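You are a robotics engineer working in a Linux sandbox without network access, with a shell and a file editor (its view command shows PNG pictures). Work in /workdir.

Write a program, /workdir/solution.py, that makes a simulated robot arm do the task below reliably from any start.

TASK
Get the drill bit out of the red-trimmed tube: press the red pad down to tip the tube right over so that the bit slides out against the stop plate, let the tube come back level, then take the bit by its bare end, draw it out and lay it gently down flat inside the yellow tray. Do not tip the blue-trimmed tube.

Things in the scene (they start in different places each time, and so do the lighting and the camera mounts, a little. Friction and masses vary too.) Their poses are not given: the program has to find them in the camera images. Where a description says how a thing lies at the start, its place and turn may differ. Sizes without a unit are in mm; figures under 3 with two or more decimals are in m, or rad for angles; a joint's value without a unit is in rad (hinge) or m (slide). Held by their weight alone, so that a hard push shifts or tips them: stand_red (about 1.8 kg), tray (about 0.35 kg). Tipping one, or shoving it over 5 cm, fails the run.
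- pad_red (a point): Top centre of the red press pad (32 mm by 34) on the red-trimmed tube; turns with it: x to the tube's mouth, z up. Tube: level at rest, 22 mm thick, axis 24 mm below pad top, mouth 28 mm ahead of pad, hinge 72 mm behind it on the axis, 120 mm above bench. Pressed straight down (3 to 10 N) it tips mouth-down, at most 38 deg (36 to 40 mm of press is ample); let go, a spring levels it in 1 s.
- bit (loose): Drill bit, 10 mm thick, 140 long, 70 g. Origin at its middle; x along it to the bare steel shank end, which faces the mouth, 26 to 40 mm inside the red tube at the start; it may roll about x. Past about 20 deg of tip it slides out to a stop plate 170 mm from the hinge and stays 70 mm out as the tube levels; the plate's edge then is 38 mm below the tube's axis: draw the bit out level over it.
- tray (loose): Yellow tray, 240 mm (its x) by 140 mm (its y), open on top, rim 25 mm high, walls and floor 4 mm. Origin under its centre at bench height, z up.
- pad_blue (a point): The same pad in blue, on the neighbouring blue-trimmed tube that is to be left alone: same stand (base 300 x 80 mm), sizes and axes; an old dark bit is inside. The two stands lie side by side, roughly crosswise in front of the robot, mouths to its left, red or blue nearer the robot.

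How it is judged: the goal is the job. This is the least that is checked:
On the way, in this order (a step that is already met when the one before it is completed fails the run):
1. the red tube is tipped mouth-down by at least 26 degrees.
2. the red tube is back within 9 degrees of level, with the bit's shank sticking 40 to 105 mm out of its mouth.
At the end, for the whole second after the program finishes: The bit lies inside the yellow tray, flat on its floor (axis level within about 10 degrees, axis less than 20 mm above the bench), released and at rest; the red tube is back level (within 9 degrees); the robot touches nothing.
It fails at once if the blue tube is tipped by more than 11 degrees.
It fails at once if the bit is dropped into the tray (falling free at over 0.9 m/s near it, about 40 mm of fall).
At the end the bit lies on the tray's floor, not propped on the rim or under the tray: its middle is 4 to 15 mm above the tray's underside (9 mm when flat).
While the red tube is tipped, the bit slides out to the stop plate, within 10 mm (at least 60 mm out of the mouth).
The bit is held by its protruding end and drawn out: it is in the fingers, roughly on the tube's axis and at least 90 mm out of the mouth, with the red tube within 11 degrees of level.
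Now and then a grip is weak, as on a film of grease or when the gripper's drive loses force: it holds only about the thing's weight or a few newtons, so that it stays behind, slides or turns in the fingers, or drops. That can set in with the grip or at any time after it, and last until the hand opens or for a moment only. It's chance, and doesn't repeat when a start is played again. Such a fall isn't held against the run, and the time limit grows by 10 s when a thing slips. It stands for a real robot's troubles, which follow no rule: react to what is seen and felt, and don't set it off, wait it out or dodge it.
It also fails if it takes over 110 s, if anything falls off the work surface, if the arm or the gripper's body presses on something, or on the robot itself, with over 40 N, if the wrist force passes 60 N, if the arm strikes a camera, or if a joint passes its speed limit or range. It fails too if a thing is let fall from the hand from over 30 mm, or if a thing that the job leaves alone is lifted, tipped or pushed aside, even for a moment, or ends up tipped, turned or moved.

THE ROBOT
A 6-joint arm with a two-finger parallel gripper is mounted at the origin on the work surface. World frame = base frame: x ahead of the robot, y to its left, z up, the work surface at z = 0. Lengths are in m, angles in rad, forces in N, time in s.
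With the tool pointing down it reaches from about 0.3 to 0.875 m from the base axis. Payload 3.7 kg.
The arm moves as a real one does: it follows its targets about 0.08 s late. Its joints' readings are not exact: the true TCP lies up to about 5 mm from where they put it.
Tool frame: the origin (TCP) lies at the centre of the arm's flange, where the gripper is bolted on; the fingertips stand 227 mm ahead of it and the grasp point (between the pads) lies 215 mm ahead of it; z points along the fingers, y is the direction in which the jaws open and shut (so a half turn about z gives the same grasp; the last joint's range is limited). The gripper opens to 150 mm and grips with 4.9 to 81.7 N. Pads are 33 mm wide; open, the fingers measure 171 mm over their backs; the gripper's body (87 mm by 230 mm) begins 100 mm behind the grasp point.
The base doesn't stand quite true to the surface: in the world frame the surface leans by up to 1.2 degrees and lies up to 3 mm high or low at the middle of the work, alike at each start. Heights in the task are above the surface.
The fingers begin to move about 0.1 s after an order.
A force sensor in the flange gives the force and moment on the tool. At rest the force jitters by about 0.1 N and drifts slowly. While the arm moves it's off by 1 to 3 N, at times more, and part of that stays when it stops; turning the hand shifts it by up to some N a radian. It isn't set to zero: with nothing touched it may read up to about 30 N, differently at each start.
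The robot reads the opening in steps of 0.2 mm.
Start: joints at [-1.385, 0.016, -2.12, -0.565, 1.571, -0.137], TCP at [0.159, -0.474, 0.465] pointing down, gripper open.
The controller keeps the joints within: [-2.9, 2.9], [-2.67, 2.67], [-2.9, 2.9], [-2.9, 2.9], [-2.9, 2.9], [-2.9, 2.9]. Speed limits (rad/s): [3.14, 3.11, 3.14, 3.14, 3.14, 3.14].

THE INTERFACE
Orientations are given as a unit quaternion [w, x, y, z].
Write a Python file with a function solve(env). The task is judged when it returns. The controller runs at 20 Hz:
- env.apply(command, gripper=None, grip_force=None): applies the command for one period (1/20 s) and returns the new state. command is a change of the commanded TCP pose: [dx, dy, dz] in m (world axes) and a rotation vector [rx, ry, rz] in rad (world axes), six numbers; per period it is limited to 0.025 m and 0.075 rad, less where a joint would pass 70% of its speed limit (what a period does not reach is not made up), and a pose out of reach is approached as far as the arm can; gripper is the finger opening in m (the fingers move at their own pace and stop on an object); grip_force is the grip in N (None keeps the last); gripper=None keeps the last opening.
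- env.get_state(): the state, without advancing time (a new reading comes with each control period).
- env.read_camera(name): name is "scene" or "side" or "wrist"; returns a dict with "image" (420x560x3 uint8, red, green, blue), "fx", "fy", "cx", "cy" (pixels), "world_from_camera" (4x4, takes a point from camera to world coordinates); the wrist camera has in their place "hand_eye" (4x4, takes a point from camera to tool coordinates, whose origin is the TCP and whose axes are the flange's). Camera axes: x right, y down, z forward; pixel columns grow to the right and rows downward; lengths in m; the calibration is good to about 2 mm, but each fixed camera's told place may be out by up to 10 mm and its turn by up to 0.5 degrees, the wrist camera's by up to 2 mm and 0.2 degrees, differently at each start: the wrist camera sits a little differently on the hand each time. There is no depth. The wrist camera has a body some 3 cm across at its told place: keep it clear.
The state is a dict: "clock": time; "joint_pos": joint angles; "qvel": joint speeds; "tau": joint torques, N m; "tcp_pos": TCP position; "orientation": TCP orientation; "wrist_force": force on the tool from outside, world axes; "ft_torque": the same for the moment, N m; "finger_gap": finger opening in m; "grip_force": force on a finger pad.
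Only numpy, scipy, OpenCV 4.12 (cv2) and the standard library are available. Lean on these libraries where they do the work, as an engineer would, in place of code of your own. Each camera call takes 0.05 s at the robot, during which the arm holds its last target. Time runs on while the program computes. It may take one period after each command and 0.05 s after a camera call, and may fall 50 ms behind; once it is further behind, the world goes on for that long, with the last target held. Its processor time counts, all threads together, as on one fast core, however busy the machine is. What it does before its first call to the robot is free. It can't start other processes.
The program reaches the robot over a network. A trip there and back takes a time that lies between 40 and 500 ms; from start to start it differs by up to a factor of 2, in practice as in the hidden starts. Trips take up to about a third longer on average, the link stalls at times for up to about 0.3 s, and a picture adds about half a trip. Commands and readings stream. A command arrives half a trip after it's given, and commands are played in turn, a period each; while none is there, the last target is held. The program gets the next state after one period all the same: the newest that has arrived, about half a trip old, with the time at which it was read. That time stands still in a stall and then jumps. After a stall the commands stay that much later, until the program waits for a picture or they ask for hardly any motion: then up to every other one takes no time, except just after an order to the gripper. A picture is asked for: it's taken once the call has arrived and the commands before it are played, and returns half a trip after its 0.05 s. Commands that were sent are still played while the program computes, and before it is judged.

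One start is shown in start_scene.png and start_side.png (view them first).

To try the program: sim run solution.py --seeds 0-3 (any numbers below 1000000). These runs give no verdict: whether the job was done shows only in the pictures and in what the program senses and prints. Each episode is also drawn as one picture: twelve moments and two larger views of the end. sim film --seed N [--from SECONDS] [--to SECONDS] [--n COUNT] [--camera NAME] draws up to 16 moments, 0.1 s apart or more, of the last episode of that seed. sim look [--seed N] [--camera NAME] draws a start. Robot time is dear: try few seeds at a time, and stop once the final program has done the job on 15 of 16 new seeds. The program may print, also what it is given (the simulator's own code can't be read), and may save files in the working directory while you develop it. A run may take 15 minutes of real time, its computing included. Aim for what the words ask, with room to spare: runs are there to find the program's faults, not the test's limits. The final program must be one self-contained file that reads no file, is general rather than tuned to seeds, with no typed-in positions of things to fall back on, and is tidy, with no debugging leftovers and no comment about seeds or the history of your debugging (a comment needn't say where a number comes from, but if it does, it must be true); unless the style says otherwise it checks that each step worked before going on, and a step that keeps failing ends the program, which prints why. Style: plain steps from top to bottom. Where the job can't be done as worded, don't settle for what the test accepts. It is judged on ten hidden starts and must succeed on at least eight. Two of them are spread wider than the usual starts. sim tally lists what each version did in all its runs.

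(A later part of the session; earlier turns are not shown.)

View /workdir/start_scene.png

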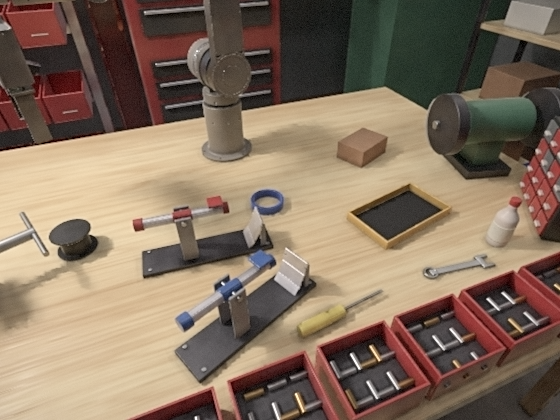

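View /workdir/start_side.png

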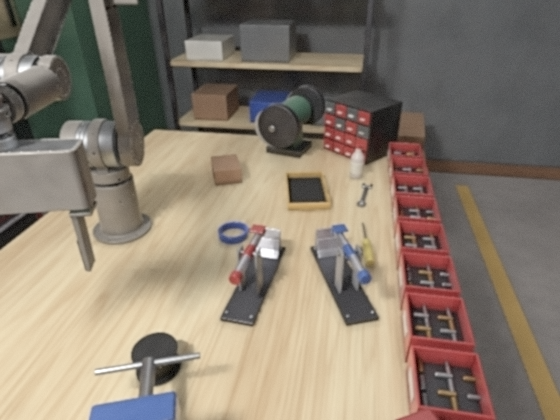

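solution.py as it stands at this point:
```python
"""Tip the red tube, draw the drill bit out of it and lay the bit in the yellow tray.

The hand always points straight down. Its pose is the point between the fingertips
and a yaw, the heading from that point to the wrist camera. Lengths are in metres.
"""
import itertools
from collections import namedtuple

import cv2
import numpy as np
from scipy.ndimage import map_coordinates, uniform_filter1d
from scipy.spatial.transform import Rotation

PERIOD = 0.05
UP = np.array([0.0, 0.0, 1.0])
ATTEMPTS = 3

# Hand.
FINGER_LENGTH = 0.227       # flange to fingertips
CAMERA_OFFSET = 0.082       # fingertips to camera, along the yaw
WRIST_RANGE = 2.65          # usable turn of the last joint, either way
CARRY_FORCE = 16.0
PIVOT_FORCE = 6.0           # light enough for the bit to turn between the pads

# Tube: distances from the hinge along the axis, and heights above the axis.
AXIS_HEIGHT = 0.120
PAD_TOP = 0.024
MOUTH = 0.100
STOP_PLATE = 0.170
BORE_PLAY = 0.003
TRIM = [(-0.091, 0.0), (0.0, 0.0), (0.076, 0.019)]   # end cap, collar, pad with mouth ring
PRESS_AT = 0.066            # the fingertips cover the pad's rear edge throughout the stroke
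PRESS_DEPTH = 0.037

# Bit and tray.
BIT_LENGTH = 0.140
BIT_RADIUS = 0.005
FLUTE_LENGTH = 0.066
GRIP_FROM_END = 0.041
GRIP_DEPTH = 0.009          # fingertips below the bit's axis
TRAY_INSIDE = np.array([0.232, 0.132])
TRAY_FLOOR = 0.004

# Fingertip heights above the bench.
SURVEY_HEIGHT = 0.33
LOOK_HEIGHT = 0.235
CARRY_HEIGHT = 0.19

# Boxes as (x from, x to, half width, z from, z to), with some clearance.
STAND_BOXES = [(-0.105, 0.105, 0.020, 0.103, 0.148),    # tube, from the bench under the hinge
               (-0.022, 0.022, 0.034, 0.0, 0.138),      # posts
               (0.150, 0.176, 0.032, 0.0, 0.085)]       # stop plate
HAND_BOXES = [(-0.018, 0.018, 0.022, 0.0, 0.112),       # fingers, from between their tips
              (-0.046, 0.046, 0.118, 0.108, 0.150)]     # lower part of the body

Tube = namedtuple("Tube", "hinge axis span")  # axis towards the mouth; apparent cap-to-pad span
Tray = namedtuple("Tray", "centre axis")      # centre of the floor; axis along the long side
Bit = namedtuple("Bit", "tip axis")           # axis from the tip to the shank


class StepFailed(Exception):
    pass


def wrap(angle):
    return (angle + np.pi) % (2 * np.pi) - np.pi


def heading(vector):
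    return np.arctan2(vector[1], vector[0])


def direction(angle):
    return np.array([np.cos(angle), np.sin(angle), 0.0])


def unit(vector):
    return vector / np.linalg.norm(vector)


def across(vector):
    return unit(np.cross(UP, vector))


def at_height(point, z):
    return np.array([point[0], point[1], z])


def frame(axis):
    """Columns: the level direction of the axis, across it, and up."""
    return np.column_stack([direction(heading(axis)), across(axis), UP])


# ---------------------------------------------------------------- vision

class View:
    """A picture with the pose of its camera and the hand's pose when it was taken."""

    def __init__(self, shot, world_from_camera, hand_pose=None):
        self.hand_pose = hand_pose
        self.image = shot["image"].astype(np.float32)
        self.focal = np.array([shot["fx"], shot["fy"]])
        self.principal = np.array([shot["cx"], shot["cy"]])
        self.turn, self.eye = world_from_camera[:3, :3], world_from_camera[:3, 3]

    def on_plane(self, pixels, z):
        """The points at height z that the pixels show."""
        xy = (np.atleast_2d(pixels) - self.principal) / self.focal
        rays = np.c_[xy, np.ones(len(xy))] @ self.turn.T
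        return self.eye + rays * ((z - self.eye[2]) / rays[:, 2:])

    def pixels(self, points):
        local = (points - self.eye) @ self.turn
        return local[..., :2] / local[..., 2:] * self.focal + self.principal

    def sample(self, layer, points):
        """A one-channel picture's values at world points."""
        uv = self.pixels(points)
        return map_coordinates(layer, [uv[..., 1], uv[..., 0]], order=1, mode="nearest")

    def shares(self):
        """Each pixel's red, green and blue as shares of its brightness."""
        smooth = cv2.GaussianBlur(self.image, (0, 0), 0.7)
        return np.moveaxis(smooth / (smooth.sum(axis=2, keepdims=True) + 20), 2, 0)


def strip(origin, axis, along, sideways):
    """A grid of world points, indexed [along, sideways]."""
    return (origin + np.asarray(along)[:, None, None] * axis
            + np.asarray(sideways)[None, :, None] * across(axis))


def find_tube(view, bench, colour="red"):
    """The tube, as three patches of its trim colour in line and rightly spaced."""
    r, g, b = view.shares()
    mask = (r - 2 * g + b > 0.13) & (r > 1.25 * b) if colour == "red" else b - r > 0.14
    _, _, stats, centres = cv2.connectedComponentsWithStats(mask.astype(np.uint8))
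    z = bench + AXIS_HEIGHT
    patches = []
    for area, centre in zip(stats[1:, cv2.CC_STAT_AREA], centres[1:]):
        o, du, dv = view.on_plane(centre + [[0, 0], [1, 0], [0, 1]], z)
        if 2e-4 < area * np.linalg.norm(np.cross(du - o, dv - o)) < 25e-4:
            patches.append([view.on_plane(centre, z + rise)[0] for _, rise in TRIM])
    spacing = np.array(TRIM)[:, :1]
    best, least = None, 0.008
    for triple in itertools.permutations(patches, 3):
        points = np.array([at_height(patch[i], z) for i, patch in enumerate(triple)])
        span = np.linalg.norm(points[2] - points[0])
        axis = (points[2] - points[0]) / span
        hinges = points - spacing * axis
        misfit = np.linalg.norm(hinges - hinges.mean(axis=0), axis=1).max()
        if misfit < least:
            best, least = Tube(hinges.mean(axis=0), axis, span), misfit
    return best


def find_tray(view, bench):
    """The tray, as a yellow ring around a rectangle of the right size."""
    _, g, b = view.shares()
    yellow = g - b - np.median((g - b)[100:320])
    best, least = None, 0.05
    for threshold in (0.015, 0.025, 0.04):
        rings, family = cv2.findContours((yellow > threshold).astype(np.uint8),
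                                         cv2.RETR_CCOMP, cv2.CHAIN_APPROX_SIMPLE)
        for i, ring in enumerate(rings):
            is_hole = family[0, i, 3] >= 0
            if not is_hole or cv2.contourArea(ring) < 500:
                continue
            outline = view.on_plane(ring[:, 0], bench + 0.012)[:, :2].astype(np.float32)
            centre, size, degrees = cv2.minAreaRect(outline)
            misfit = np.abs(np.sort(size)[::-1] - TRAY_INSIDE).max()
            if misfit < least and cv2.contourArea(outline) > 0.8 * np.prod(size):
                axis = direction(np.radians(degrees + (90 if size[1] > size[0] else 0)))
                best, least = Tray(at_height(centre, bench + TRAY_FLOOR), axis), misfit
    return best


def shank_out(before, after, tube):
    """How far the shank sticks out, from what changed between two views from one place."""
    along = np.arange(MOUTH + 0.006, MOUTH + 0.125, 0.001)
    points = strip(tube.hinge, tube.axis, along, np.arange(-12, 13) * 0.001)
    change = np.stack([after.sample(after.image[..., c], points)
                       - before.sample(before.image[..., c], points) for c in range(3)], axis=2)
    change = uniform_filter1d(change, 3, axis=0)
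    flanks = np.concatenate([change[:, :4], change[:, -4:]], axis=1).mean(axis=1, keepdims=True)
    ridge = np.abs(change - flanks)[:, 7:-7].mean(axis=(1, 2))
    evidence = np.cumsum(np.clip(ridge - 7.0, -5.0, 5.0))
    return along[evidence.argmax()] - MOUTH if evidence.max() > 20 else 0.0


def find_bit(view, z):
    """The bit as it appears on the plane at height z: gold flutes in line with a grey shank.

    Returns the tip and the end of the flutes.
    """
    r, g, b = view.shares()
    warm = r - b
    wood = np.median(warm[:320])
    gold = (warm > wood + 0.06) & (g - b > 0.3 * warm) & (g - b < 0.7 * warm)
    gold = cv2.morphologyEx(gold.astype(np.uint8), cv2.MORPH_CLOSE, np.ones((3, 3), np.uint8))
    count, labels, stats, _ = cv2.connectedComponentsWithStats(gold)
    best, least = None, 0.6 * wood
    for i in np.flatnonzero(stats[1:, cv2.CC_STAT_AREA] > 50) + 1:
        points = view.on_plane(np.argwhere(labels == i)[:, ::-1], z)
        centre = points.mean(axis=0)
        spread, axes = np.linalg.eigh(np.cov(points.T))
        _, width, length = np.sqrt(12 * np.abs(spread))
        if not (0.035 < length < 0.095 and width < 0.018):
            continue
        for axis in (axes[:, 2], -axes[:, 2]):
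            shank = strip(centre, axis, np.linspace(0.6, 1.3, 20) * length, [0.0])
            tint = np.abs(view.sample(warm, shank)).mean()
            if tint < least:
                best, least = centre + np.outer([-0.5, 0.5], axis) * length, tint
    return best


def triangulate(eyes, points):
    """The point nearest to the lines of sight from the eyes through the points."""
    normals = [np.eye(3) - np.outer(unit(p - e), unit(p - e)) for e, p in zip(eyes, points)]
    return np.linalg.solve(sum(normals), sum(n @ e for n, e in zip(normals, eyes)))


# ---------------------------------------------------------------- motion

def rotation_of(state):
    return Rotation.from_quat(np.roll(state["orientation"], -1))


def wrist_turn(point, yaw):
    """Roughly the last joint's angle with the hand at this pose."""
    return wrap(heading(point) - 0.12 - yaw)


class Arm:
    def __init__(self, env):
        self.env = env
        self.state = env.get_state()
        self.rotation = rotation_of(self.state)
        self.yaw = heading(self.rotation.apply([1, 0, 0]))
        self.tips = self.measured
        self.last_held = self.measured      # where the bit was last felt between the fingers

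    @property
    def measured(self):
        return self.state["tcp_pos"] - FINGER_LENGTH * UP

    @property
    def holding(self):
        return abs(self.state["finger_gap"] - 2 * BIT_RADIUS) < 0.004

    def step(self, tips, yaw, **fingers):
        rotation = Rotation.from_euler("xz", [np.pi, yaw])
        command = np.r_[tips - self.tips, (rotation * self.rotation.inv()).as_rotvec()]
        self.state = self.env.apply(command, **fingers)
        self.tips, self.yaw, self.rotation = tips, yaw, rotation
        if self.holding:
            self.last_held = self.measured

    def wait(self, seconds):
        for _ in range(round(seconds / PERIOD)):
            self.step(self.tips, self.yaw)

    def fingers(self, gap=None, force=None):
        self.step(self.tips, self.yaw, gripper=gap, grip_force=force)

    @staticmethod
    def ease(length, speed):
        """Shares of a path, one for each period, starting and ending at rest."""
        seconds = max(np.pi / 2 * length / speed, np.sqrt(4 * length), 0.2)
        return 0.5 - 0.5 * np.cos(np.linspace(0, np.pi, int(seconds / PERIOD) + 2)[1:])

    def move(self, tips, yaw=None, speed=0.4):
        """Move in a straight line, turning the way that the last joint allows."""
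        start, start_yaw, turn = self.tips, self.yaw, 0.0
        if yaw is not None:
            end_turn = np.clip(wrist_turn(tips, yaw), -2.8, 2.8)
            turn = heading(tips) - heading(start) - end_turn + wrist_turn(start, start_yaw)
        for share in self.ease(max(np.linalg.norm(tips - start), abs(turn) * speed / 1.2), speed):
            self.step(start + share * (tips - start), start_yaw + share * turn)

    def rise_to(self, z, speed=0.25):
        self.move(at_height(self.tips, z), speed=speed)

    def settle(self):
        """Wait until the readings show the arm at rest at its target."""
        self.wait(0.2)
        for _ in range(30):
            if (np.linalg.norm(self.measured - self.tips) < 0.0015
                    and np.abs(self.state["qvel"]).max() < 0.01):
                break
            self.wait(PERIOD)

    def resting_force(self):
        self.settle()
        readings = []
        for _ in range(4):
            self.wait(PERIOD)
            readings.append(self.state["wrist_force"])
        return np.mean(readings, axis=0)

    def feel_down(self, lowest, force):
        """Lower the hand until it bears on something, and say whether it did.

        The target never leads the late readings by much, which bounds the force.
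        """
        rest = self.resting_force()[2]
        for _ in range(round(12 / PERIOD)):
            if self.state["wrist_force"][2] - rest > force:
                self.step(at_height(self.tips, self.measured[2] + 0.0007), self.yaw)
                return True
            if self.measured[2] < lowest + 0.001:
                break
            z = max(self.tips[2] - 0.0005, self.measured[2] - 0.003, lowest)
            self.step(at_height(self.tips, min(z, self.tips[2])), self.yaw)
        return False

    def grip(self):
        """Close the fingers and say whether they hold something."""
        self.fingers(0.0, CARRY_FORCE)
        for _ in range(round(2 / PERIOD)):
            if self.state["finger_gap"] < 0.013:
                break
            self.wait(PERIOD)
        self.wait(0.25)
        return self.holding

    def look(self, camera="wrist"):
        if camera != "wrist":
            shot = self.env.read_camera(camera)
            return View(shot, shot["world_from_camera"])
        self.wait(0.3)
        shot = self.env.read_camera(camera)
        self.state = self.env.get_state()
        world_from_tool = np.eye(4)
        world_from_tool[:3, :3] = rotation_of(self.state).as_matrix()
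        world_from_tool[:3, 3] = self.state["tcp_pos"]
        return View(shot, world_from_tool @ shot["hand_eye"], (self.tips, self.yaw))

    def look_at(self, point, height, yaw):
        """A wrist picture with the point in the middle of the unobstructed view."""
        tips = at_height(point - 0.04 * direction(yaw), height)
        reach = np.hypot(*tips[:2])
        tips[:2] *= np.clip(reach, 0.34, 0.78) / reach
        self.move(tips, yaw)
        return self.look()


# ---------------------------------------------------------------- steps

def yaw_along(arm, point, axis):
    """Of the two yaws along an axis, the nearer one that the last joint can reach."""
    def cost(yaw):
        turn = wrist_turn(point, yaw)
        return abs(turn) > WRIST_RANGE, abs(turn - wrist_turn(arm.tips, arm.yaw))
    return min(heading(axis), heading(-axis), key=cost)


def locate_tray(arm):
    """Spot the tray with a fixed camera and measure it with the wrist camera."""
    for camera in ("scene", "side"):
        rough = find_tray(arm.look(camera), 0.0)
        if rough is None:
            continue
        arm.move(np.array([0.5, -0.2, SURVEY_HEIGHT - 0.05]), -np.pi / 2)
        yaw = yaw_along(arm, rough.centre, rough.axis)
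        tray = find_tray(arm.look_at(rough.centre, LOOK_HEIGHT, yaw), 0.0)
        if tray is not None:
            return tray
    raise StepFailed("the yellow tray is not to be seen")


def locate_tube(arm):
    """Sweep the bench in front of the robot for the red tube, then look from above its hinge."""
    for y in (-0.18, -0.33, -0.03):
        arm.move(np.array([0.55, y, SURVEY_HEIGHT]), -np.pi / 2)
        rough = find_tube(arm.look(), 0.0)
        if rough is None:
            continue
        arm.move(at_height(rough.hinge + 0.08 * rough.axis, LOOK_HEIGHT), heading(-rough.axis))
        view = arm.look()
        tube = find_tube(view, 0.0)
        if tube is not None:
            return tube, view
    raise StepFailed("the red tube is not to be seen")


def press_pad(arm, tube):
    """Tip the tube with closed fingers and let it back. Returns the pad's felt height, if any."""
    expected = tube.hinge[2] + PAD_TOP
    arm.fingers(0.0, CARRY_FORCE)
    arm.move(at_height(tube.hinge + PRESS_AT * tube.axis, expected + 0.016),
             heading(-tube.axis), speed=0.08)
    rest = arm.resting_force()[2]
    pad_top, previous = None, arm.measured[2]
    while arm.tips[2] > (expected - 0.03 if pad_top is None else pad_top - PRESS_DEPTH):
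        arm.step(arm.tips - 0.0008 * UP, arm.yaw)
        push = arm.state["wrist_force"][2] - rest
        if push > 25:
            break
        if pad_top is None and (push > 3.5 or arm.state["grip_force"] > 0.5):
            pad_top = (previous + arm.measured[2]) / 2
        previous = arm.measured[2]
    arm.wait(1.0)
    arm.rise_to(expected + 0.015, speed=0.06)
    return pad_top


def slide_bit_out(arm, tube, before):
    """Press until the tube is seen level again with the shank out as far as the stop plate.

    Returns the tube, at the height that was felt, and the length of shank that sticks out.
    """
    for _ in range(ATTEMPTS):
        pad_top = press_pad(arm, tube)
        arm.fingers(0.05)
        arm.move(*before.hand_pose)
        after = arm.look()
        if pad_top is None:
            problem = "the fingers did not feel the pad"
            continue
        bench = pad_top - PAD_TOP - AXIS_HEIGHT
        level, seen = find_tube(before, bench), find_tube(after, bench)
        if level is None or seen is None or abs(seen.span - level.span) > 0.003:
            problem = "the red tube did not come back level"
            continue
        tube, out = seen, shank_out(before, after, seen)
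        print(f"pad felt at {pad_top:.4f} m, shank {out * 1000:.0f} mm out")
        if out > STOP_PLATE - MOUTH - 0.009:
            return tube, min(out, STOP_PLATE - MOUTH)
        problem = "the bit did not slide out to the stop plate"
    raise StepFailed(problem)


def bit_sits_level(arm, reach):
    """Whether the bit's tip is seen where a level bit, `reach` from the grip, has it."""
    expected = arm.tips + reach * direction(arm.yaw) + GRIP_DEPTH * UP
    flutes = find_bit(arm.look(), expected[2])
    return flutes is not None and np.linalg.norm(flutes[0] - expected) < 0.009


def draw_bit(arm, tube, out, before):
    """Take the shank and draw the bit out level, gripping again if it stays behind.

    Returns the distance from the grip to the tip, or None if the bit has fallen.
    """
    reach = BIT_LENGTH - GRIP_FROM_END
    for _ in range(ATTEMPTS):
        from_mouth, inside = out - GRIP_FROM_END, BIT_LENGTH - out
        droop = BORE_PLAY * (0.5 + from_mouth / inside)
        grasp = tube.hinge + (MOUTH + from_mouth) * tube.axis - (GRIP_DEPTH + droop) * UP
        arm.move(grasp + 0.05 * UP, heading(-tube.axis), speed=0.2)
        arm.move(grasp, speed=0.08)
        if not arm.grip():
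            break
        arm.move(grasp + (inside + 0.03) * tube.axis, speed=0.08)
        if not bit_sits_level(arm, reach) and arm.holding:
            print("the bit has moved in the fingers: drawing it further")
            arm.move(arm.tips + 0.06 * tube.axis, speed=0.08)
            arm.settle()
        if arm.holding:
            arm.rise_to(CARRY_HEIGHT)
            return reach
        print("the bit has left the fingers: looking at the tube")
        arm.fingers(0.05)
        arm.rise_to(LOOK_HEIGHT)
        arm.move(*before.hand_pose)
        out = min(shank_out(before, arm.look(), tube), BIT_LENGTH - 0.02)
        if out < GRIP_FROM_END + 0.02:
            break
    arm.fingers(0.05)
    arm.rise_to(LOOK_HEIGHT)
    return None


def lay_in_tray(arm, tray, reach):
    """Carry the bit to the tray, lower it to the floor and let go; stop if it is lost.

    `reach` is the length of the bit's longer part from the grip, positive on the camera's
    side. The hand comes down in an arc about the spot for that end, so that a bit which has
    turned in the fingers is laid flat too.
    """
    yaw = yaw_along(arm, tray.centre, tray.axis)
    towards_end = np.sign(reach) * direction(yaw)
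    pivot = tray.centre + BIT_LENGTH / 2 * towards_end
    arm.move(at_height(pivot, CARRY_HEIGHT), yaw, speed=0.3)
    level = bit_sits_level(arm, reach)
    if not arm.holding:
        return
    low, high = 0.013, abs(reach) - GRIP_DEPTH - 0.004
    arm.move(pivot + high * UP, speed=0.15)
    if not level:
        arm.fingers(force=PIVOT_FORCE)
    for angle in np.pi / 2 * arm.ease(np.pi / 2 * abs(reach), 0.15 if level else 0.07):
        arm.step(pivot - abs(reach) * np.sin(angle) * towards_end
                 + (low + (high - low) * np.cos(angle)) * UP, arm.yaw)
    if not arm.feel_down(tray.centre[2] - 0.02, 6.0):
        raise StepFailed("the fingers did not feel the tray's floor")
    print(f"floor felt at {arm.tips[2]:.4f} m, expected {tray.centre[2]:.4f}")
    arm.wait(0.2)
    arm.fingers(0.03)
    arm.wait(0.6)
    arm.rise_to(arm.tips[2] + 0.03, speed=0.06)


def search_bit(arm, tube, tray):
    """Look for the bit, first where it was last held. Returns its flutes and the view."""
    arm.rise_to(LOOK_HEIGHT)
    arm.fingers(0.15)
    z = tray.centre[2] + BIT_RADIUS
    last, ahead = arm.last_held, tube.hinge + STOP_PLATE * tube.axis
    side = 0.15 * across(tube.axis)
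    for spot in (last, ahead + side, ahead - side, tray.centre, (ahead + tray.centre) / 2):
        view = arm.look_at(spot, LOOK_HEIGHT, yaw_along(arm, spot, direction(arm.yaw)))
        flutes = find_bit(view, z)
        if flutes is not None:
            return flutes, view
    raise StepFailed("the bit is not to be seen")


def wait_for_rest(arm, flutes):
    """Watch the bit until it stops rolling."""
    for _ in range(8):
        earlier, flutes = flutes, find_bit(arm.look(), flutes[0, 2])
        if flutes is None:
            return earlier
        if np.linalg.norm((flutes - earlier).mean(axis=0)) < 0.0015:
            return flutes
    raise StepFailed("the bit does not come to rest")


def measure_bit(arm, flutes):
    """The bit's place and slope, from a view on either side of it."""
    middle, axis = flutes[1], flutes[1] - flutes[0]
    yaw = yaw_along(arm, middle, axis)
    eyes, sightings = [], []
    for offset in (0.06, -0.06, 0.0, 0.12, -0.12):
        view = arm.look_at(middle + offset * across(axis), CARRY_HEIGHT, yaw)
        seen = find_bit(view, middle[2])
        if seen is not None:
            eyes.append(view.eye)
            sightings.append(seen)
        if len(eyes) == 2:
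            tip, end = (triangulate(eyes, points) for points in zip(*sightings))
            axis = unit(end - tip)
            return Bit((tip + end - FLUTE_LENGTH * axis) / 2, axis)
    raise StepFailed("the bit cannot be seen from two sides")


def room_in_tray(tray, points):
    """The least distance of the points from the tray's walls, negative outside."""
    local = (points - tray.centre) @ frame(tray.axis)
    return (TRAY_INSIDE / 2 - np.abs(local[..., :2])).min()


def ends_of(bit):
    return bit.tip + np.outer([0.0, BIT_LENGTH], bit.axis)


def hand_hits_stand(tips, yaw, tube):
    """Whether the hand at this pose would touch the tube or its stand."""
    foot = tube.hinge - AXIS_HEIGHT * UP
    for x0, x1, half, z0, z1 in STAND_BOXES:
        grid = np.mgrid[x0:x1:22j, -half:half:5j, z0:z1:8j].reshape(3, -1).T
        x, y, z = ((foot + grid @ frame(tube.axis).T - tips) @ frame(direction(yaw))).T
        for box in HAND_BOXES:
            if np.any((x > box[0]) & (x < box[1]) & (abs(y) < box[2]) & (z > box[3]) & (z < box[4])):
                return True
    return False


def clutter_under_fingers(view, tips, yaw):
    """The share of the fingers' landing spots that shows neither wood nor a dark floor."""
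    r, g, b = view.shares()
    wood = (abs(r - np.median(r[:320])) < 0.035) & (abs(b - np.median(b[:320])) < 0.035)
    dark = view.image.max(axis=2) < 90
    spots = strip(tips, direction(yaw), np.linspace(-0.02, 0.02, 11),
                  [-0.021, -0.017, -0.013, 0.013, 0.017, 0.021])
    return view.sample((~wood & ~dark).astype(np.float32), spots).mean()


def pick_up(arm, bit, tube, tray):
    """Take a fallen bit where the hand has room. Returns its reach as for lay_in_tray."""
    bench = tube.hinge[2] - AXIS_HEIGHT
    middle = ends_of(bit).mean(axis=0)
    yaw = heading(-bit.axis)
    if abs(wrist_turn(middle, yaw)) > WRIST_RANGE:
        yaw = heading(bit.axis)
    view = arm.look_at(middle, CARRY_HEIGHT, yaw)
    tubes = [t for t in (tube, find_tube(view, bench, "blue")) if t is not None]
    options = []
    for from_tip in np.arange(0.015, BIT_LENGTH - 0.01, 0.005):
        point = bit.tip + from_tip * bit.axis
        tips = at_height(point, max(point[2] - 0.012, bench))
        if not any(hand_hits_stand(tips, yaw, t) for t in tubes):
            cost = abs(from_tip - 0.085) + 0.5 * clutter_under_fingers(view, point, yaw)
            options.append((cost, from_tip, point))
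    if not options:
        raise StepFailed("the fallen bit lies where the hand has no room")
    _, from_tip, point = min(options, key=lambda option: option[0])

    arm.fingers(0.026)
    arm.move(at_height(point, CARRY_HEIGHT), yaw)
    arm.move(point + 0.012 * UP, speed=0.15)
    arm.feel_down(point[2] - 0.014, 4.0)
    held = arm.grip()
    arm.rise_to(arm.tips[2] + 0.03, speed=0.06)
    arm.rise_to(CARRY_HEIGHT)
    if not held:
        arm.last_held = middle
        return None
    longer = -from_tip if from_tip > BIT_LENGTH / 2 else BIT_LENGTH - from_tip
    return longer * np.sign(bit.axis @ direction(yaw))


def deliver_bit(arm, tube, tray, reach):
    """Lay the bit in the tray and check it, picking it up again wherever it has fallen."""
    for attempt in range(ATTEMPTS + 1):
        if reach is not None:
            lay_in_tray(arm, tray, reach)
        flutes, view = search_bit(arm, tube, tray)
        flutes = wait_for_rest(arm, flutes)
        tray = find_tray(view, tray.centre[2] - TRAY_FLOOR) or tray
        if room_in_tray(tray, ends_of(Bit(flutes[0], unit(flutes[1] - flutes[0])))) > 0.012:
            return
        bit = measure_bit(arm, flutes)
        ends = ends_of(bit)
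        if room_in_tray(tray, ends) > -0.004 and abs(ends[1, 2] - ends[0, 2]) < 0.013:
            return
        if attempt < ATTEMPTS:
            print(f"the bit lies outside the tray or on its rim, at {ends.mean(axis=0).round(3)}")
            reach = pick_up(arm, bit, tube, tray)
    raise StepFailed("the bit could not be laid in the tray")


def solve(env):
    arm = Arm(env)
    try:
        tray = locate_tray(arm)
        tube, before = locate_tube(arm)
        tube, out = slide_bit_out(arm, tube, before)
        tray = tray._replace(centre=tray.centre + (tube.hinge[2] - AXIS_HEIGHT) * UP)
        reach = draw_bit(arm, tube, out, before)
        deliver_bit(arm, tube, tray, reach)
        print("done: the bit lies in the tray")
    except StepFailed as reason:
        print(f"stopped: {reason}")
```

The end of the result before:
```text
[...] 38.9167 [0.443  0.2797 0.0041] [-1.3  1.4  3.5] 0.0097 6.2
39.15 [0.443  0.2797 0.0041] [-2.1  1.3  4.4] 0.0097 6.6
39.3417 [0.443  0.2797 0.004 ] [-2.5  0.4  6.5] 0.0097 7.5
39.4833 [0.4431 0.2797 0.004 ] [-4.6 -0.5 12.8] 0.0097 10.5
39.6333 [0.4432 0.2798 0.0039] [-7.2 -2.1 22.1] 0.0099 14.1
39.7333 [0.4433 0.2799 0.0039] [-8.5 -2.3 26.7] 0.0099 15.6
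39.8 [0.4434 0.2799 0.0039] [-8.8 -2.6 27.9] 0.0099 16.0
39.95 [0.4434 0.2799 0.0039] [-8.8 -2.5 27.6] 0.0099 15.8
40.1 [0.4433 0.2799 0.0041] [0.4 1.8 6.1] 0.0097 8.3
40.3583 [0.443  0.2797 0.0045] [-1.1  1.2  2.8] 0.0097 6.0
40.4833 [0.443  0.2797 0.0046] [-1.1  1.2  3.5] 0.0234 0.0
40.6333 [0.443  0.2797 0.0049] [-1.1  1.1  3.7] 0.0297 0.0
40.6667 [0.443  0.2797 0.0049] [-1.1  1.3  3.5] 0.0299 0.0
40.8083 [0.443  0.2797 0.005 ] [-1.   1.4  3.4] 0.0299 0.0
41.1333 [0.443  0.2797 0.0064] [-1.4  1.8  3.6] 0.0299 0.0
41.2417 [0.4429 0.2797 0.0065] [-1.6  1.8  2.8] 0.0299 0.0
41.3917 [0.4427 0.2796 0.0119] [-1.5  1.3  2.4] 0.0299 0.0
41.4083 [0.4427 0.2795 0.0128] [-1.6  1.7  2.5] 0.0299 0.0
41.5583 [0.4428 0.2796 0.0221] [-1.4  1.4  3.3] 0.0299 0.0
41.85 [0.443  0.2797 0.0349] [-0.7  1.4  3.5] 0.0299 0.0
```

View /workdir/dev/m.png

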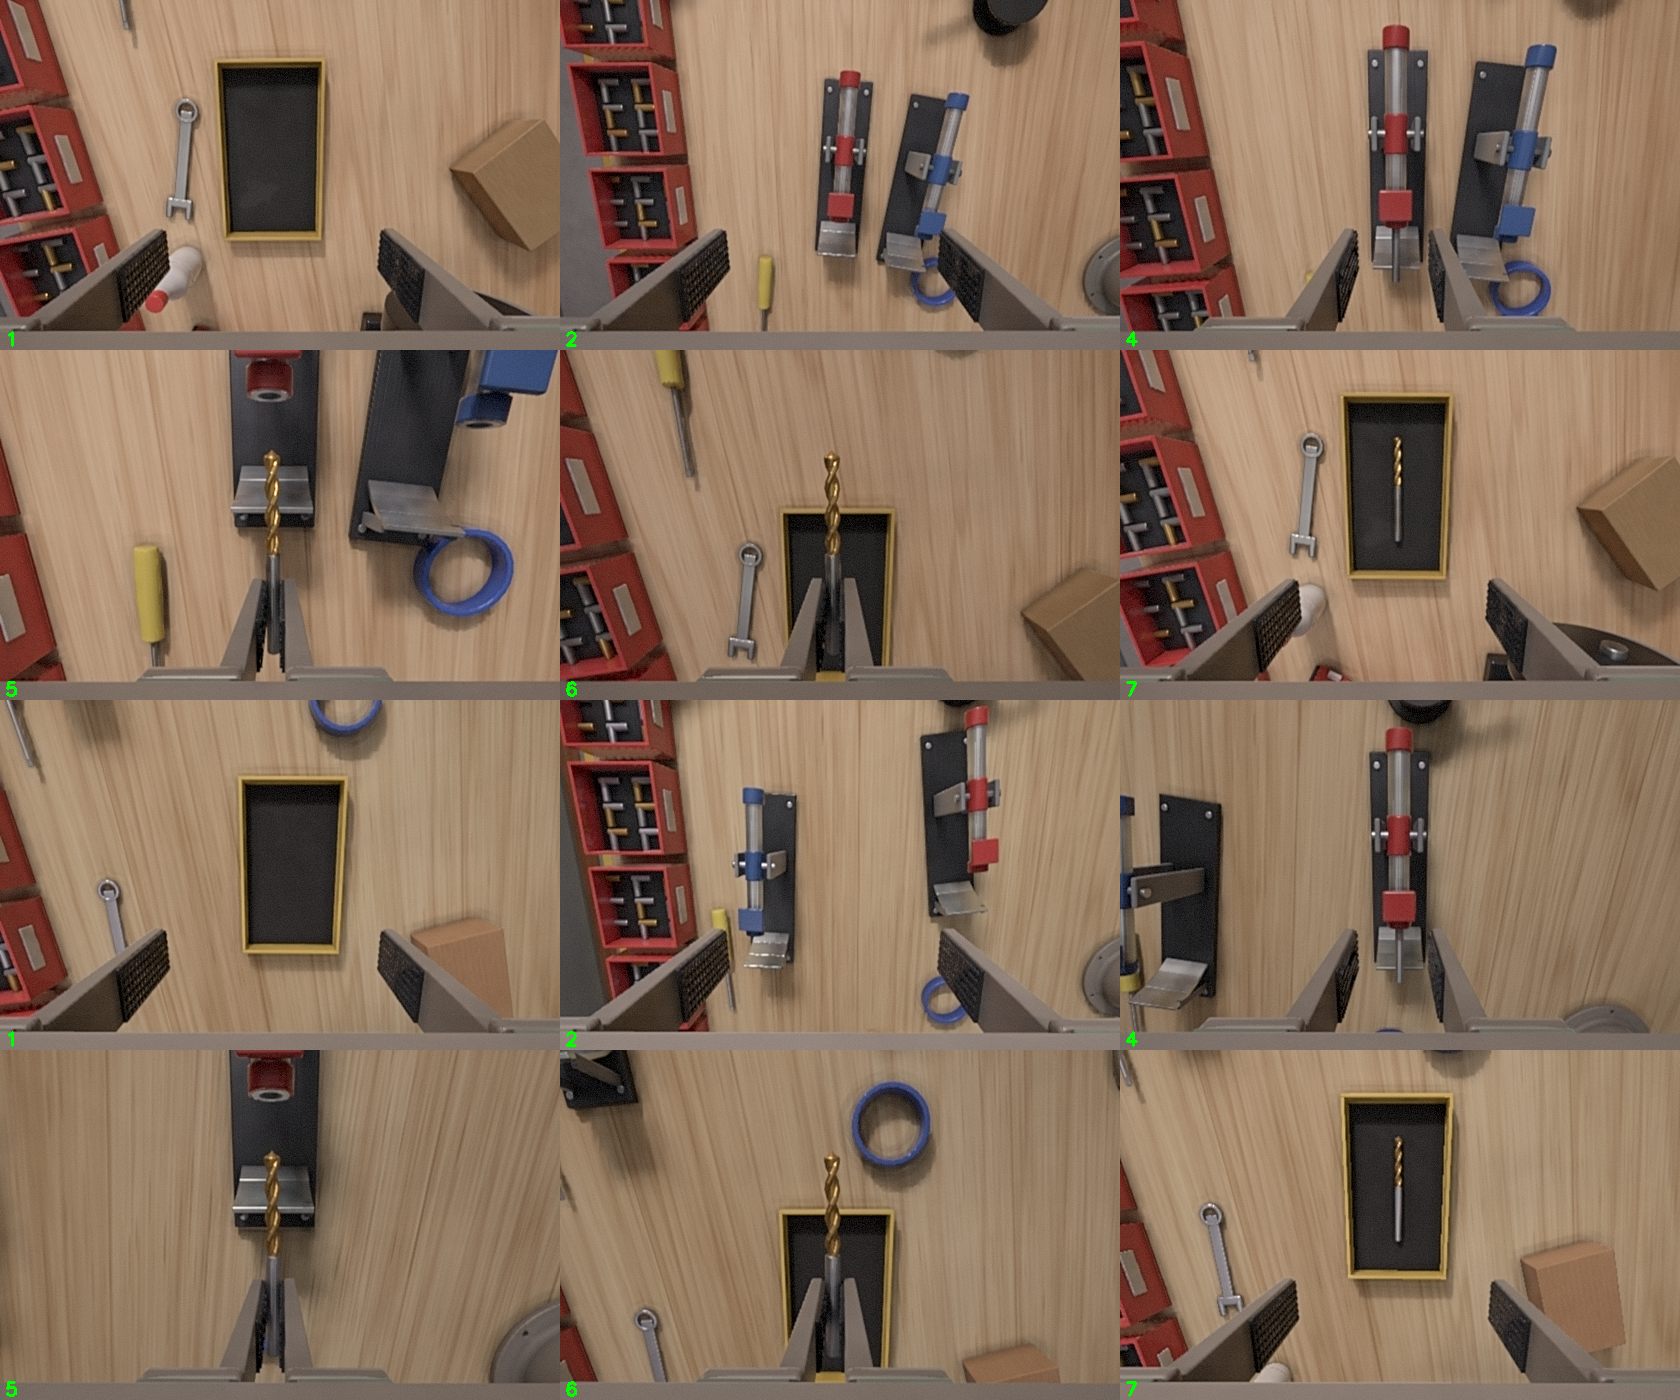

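```bash
cd /workdir; python3 - <<'E'
s=open('solution.py').read()
a=s.index('def find_bit'); b=s.index('def triangulate')
s=s[:a]+'''def gold_mask(view):
    """Pixels that are a deeper orange than the wooden bench."""
    r, g, b = view.shares()
    warm = r - b
    gold = (warm > np.median(warm[:CLEAR_ROWS]) + 0.045) & (g - b > 0.3 * warm) & (g - b < 0.8 * warm)
    return cv2.morphologyEx(gold.astype(np.uint8), cv2.MORPH_CLOSE, np.ones((4, 4), np.uint8))


def streaks(mask, length):
    """The pixels of each patch of a mask that holds a straight line of this length."""
    for angle in np.radians(np.arange(0, 180, 12)):
        line = np.zeros((length | 1, length | 1), np.uint8)
        offset = np.rint(length // 2 * direction(angle)[:2]).astype(int)
        cv2.line(line, length // 2 - offset, length // 2 + offset, 1)
        _, labels, stats, _ = cv2.connectedComponentsWithStats(
            cv2.morphologyEx(mask, cv2.MORPH_OPEN, line))
        for i, (x, y, w, h, area) in enumerate(stats[1:], 1):
            if 2 * length < area < 2 * length ** 2:
                yield np.argwhere(labels[y:y + h, x:x + w] == i)[:, ::-1] + [x, y]


def find_bit(view, z):
    """The bit as it appears on the plane at height z: gold flutes in line with a grey shank.

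    Returns the two ends of the flutes, the tip first.
    """
    r, _, b = view.shares()
    tint = abs(r - b) / np.median((r - b)[:CLEAR_ROWS])
    gold = gold_mask(view)[:CLEAR_ROWS]
    best, most = None, 0.0
    for pixels in streaks(gold, int(0.024 * view.focal[0] / (view.eye[2] - z))):
        points = view.on_plane(pixels, z)
        centre = points.mean(axis=0)
        spread, axes = np.linalg.eigh(np.cov(points.T))
        _, width, length = np.sqrt(12 * np.abs(spread))
        if not (0.035 < length < 0.095 and width < 0.017):
            continue
        beside = strip(centre, axes[:, 2], np.linspace(-0.5, 0.5, 20) * length, [-0.015, 0.015])
        if view.sample(gold, beside).mean(axis=0).min() > 0.3:
            continue
        for axis in (axes[:, 2], -axes[:, 2]):
            shank = strip(centre, axis, np.linspace(0.65, 1.35, 20) * length, [0.0, -0.012, 0.012])
            colours = view.colours(shank)
            contrast = np.abs(colours[:, 1:] - colours[:, :1]).mean(axis=(0, 2)).min()
            grey = 1 - view.sample(tint, shank[:, 0]).mean()
            score = grey * length * np.sqrt(width)
            if grey > 0.35 and contrast > 12 and score > most:
                best, most = centre + np.outer([-0.5, 0.5], axis) * length, score
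    return best


'''+s[b:]
s=s.replace('''    def shares(self):''','''    def colours(self, points):
        return np.stack([self.sample(self.image[..., c], points) for c in range(3)], axis=-1)

    def shares(self):''')
s=s.replace('''    change = np.stack([after.sample(after.image[..., c], points)
                       - before.sample(before.image[..., c], points) for c in range(3)], axis=2)
    change = uniform_filter1d(change, 3, axis=0)
''','''    change = uniform_filter1d(after.colours(points) - before.colours(points), 3, axis=0)
''')
s=s.replace('[100:320]','[:CLEAR_ROWS]').replace('[:320]','[:CLEAR_ROWS]').replace('yellow = g - b - np.median((g - b)[:CLEAR_ROWS])','yellow = g - b - np.median((g - b)[100:CLEAR_ROWS])')
s=s.replace('WRIST_RANGE =','CLEAR_ROWS = 325            # the hand fills the wrist picture below this row\nWRIST_RANGE =',1)
a=s.index('def bit_sits_level'); b=s.index('def draw_bit')
s=s[:a]+'''def bit_sits_level(arm, reach):
    """Whether the flutes are seen where a level bit, its tip `reach` from the grip, has them."""
    view = arm.look()
    back_from_tip = np.arange(-25, 95) * 0.001
    points = strip(arm.tips + GRIP_DEPTH * UP, direction(arm.yaw), reach - back_from_tip,
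                   np.arange(-5, 6) * 0.001)
    gold = view.sample(gold_mask(view), points).mean(axis=1) > 0.3
    return np.mean(gold == ((back_from_tip > 0) & (back_from_tip < FLUTE_LENGTH))) > 0.85


'''+s[b:]
s=s.replace('''    low, high = 0.013, abs(reach) - GRIP_DEPTH - 0.004
''','''    low, high = 0.004, abs(reach) - GRIP_DEPTH - 0.003
''')
s=s.replace('if not arm.feel_down(tray.centre[2] - 0.02, 6.0):','if not arm.feel_down(tray.centre[2] - 0.03):').replace('arm.feel_down(point[2] - 0.014, 4.0)','arm.feel_down(point[2] - 0.014)')
s=s.replace('def feel_down(self, lowest, force):','def feel_down(self, lowest):').replace('- rest > force:','- rest > 3.0:').replace('self.measured[2] - 0.003,','self.measured[2] - 0.0023,')
s=s.replace('''        tray = tray._replace(centre=tray.centre + (tube.hinge[2] - AXIS_HEIGHT) * UP)
''','''        # Until it is felt, take the tray's floor to be as high as the bench's lean could put it.
        rise = BENCH_LEAN * np.linalg.norm((tray.centre - tube.hinge)[:2])
        tray = tray._replace(centre=tray.centre + (tube.hinge[2] - AXIS_HEIGHT + rise) * UP)
''').replace('TRAY_FLOOR = 0.004\n','TRAY_FLOOR = 0.004\nBENCH_LEAN = np.radians(1.2)\n')
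open('solution.py','w').write(s)
E
cat > dev/off.py <<'E'
import sys,glob,pickle,time;sys.path.insert(0,'.')
from solution import *
np.set_printoptions(precision=4,suppress=True,linewidth=200)
def mk(c):
    if 'world_from_camera' in c: return View(c,c['world_from_camera'])
    T=np.eye(4);T[:3,:3]=rotation_of(c['st']).as_matrix();T[:3,3]=c['st']['tcp_pos'];return View(c,T@c['hand_eye'])
if __name__=='__main__':
  ims=[]
  for f in sys.argv[1:]:
    f,_,ks=f.partition(':')
    P=pickle.load(open(f'dev/d3_{f}.pk','rb'))[0]
    for k in ([int(x) for x in ks.split(',')] if ks else P):
        c=P[k]
        if 'hand_eye' not in c: continue
        v=mk(c); held=c['st']['finger_gap']<.014; z=c['st']['tcp_pos'][2]-.218 if held else .007
        t=time.time(); fl=find_bit(v,z); t=time.time()-t
        im=c['image'][:335,:,::-1].copy(); g=gold_mask(v)[:335]
        cs,_=cv2.findContours(g,cv2.RETR_LIST,cv2.CHAIN_APPROX_NONE); cv2.drawContours(im,cs,-1,(255,0,255),1)
        if fl is not None:
            p=v.pixels(fl).round().astype(int); cv2.line(im,p[0],p[1],(0,255,0),1); cv2.circle(im,p[0],4,(0,255,0))
        cv2.putText(im,f'{f}:{k}',(5,330),0,.6,(0,255,0),2); ims.append(im); print(f,k,round(t,3),None if fl is None else fl.ravel())
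  while len(ims)%3: ims.append(ims[0]*0)
  cv2.imwrite('dev/m.png',np.vstack([np.hstack(ims[i:i+3]) for i in range(0,len(ims),3)]))
E
python3 dev/off.py 1248:1,2,5,6,7,4 240:1,2,5,6,7,4
```

View /workdir/dev/m.png

```text
1248 1 0.044 [0.9176 0.4265 0.007  0.9077 0.4676 0.007 ]
1248 2 0.035 [ 0.879  -0.3362  0.007   0.8685 -0.2945  0.007 ]
1248 5 0.027 [ 0.5498 -0.1046  0.1114  0.5524 -0.0417  0.1114]
1248 6 0.034 [0.526  0.1817 0.1991 0.5362 0.2413 0.1991]
1248 7 0.04 [0.54   0.2806 0.007  0.5511 0.3369 0.007 ]
1248 4 0.031 [ 0.8925 -0.0909  0.007   0.917  -0.1281  0.007 ]
240 1 0.028 None
240 2 0.039 [ 0.8792 -0.3369  0.007   0.869  -0.2976  0.007 ]
240 5 0.023 [ 0.3497 -0.175   0.1099  0.3431 -0.113   0.1099]
240 6 0.029 [0.4138 0.0867 0.1991 0.4219 0.1481 0.1991]
240 7 0.03 [0.4241 0.1867 0.007  0.4351 0.243  0.007 ]
240 4 0.025 [ 0.7387 -0.0396  0.007   0.7417 -0.1175  0.007 ]
```

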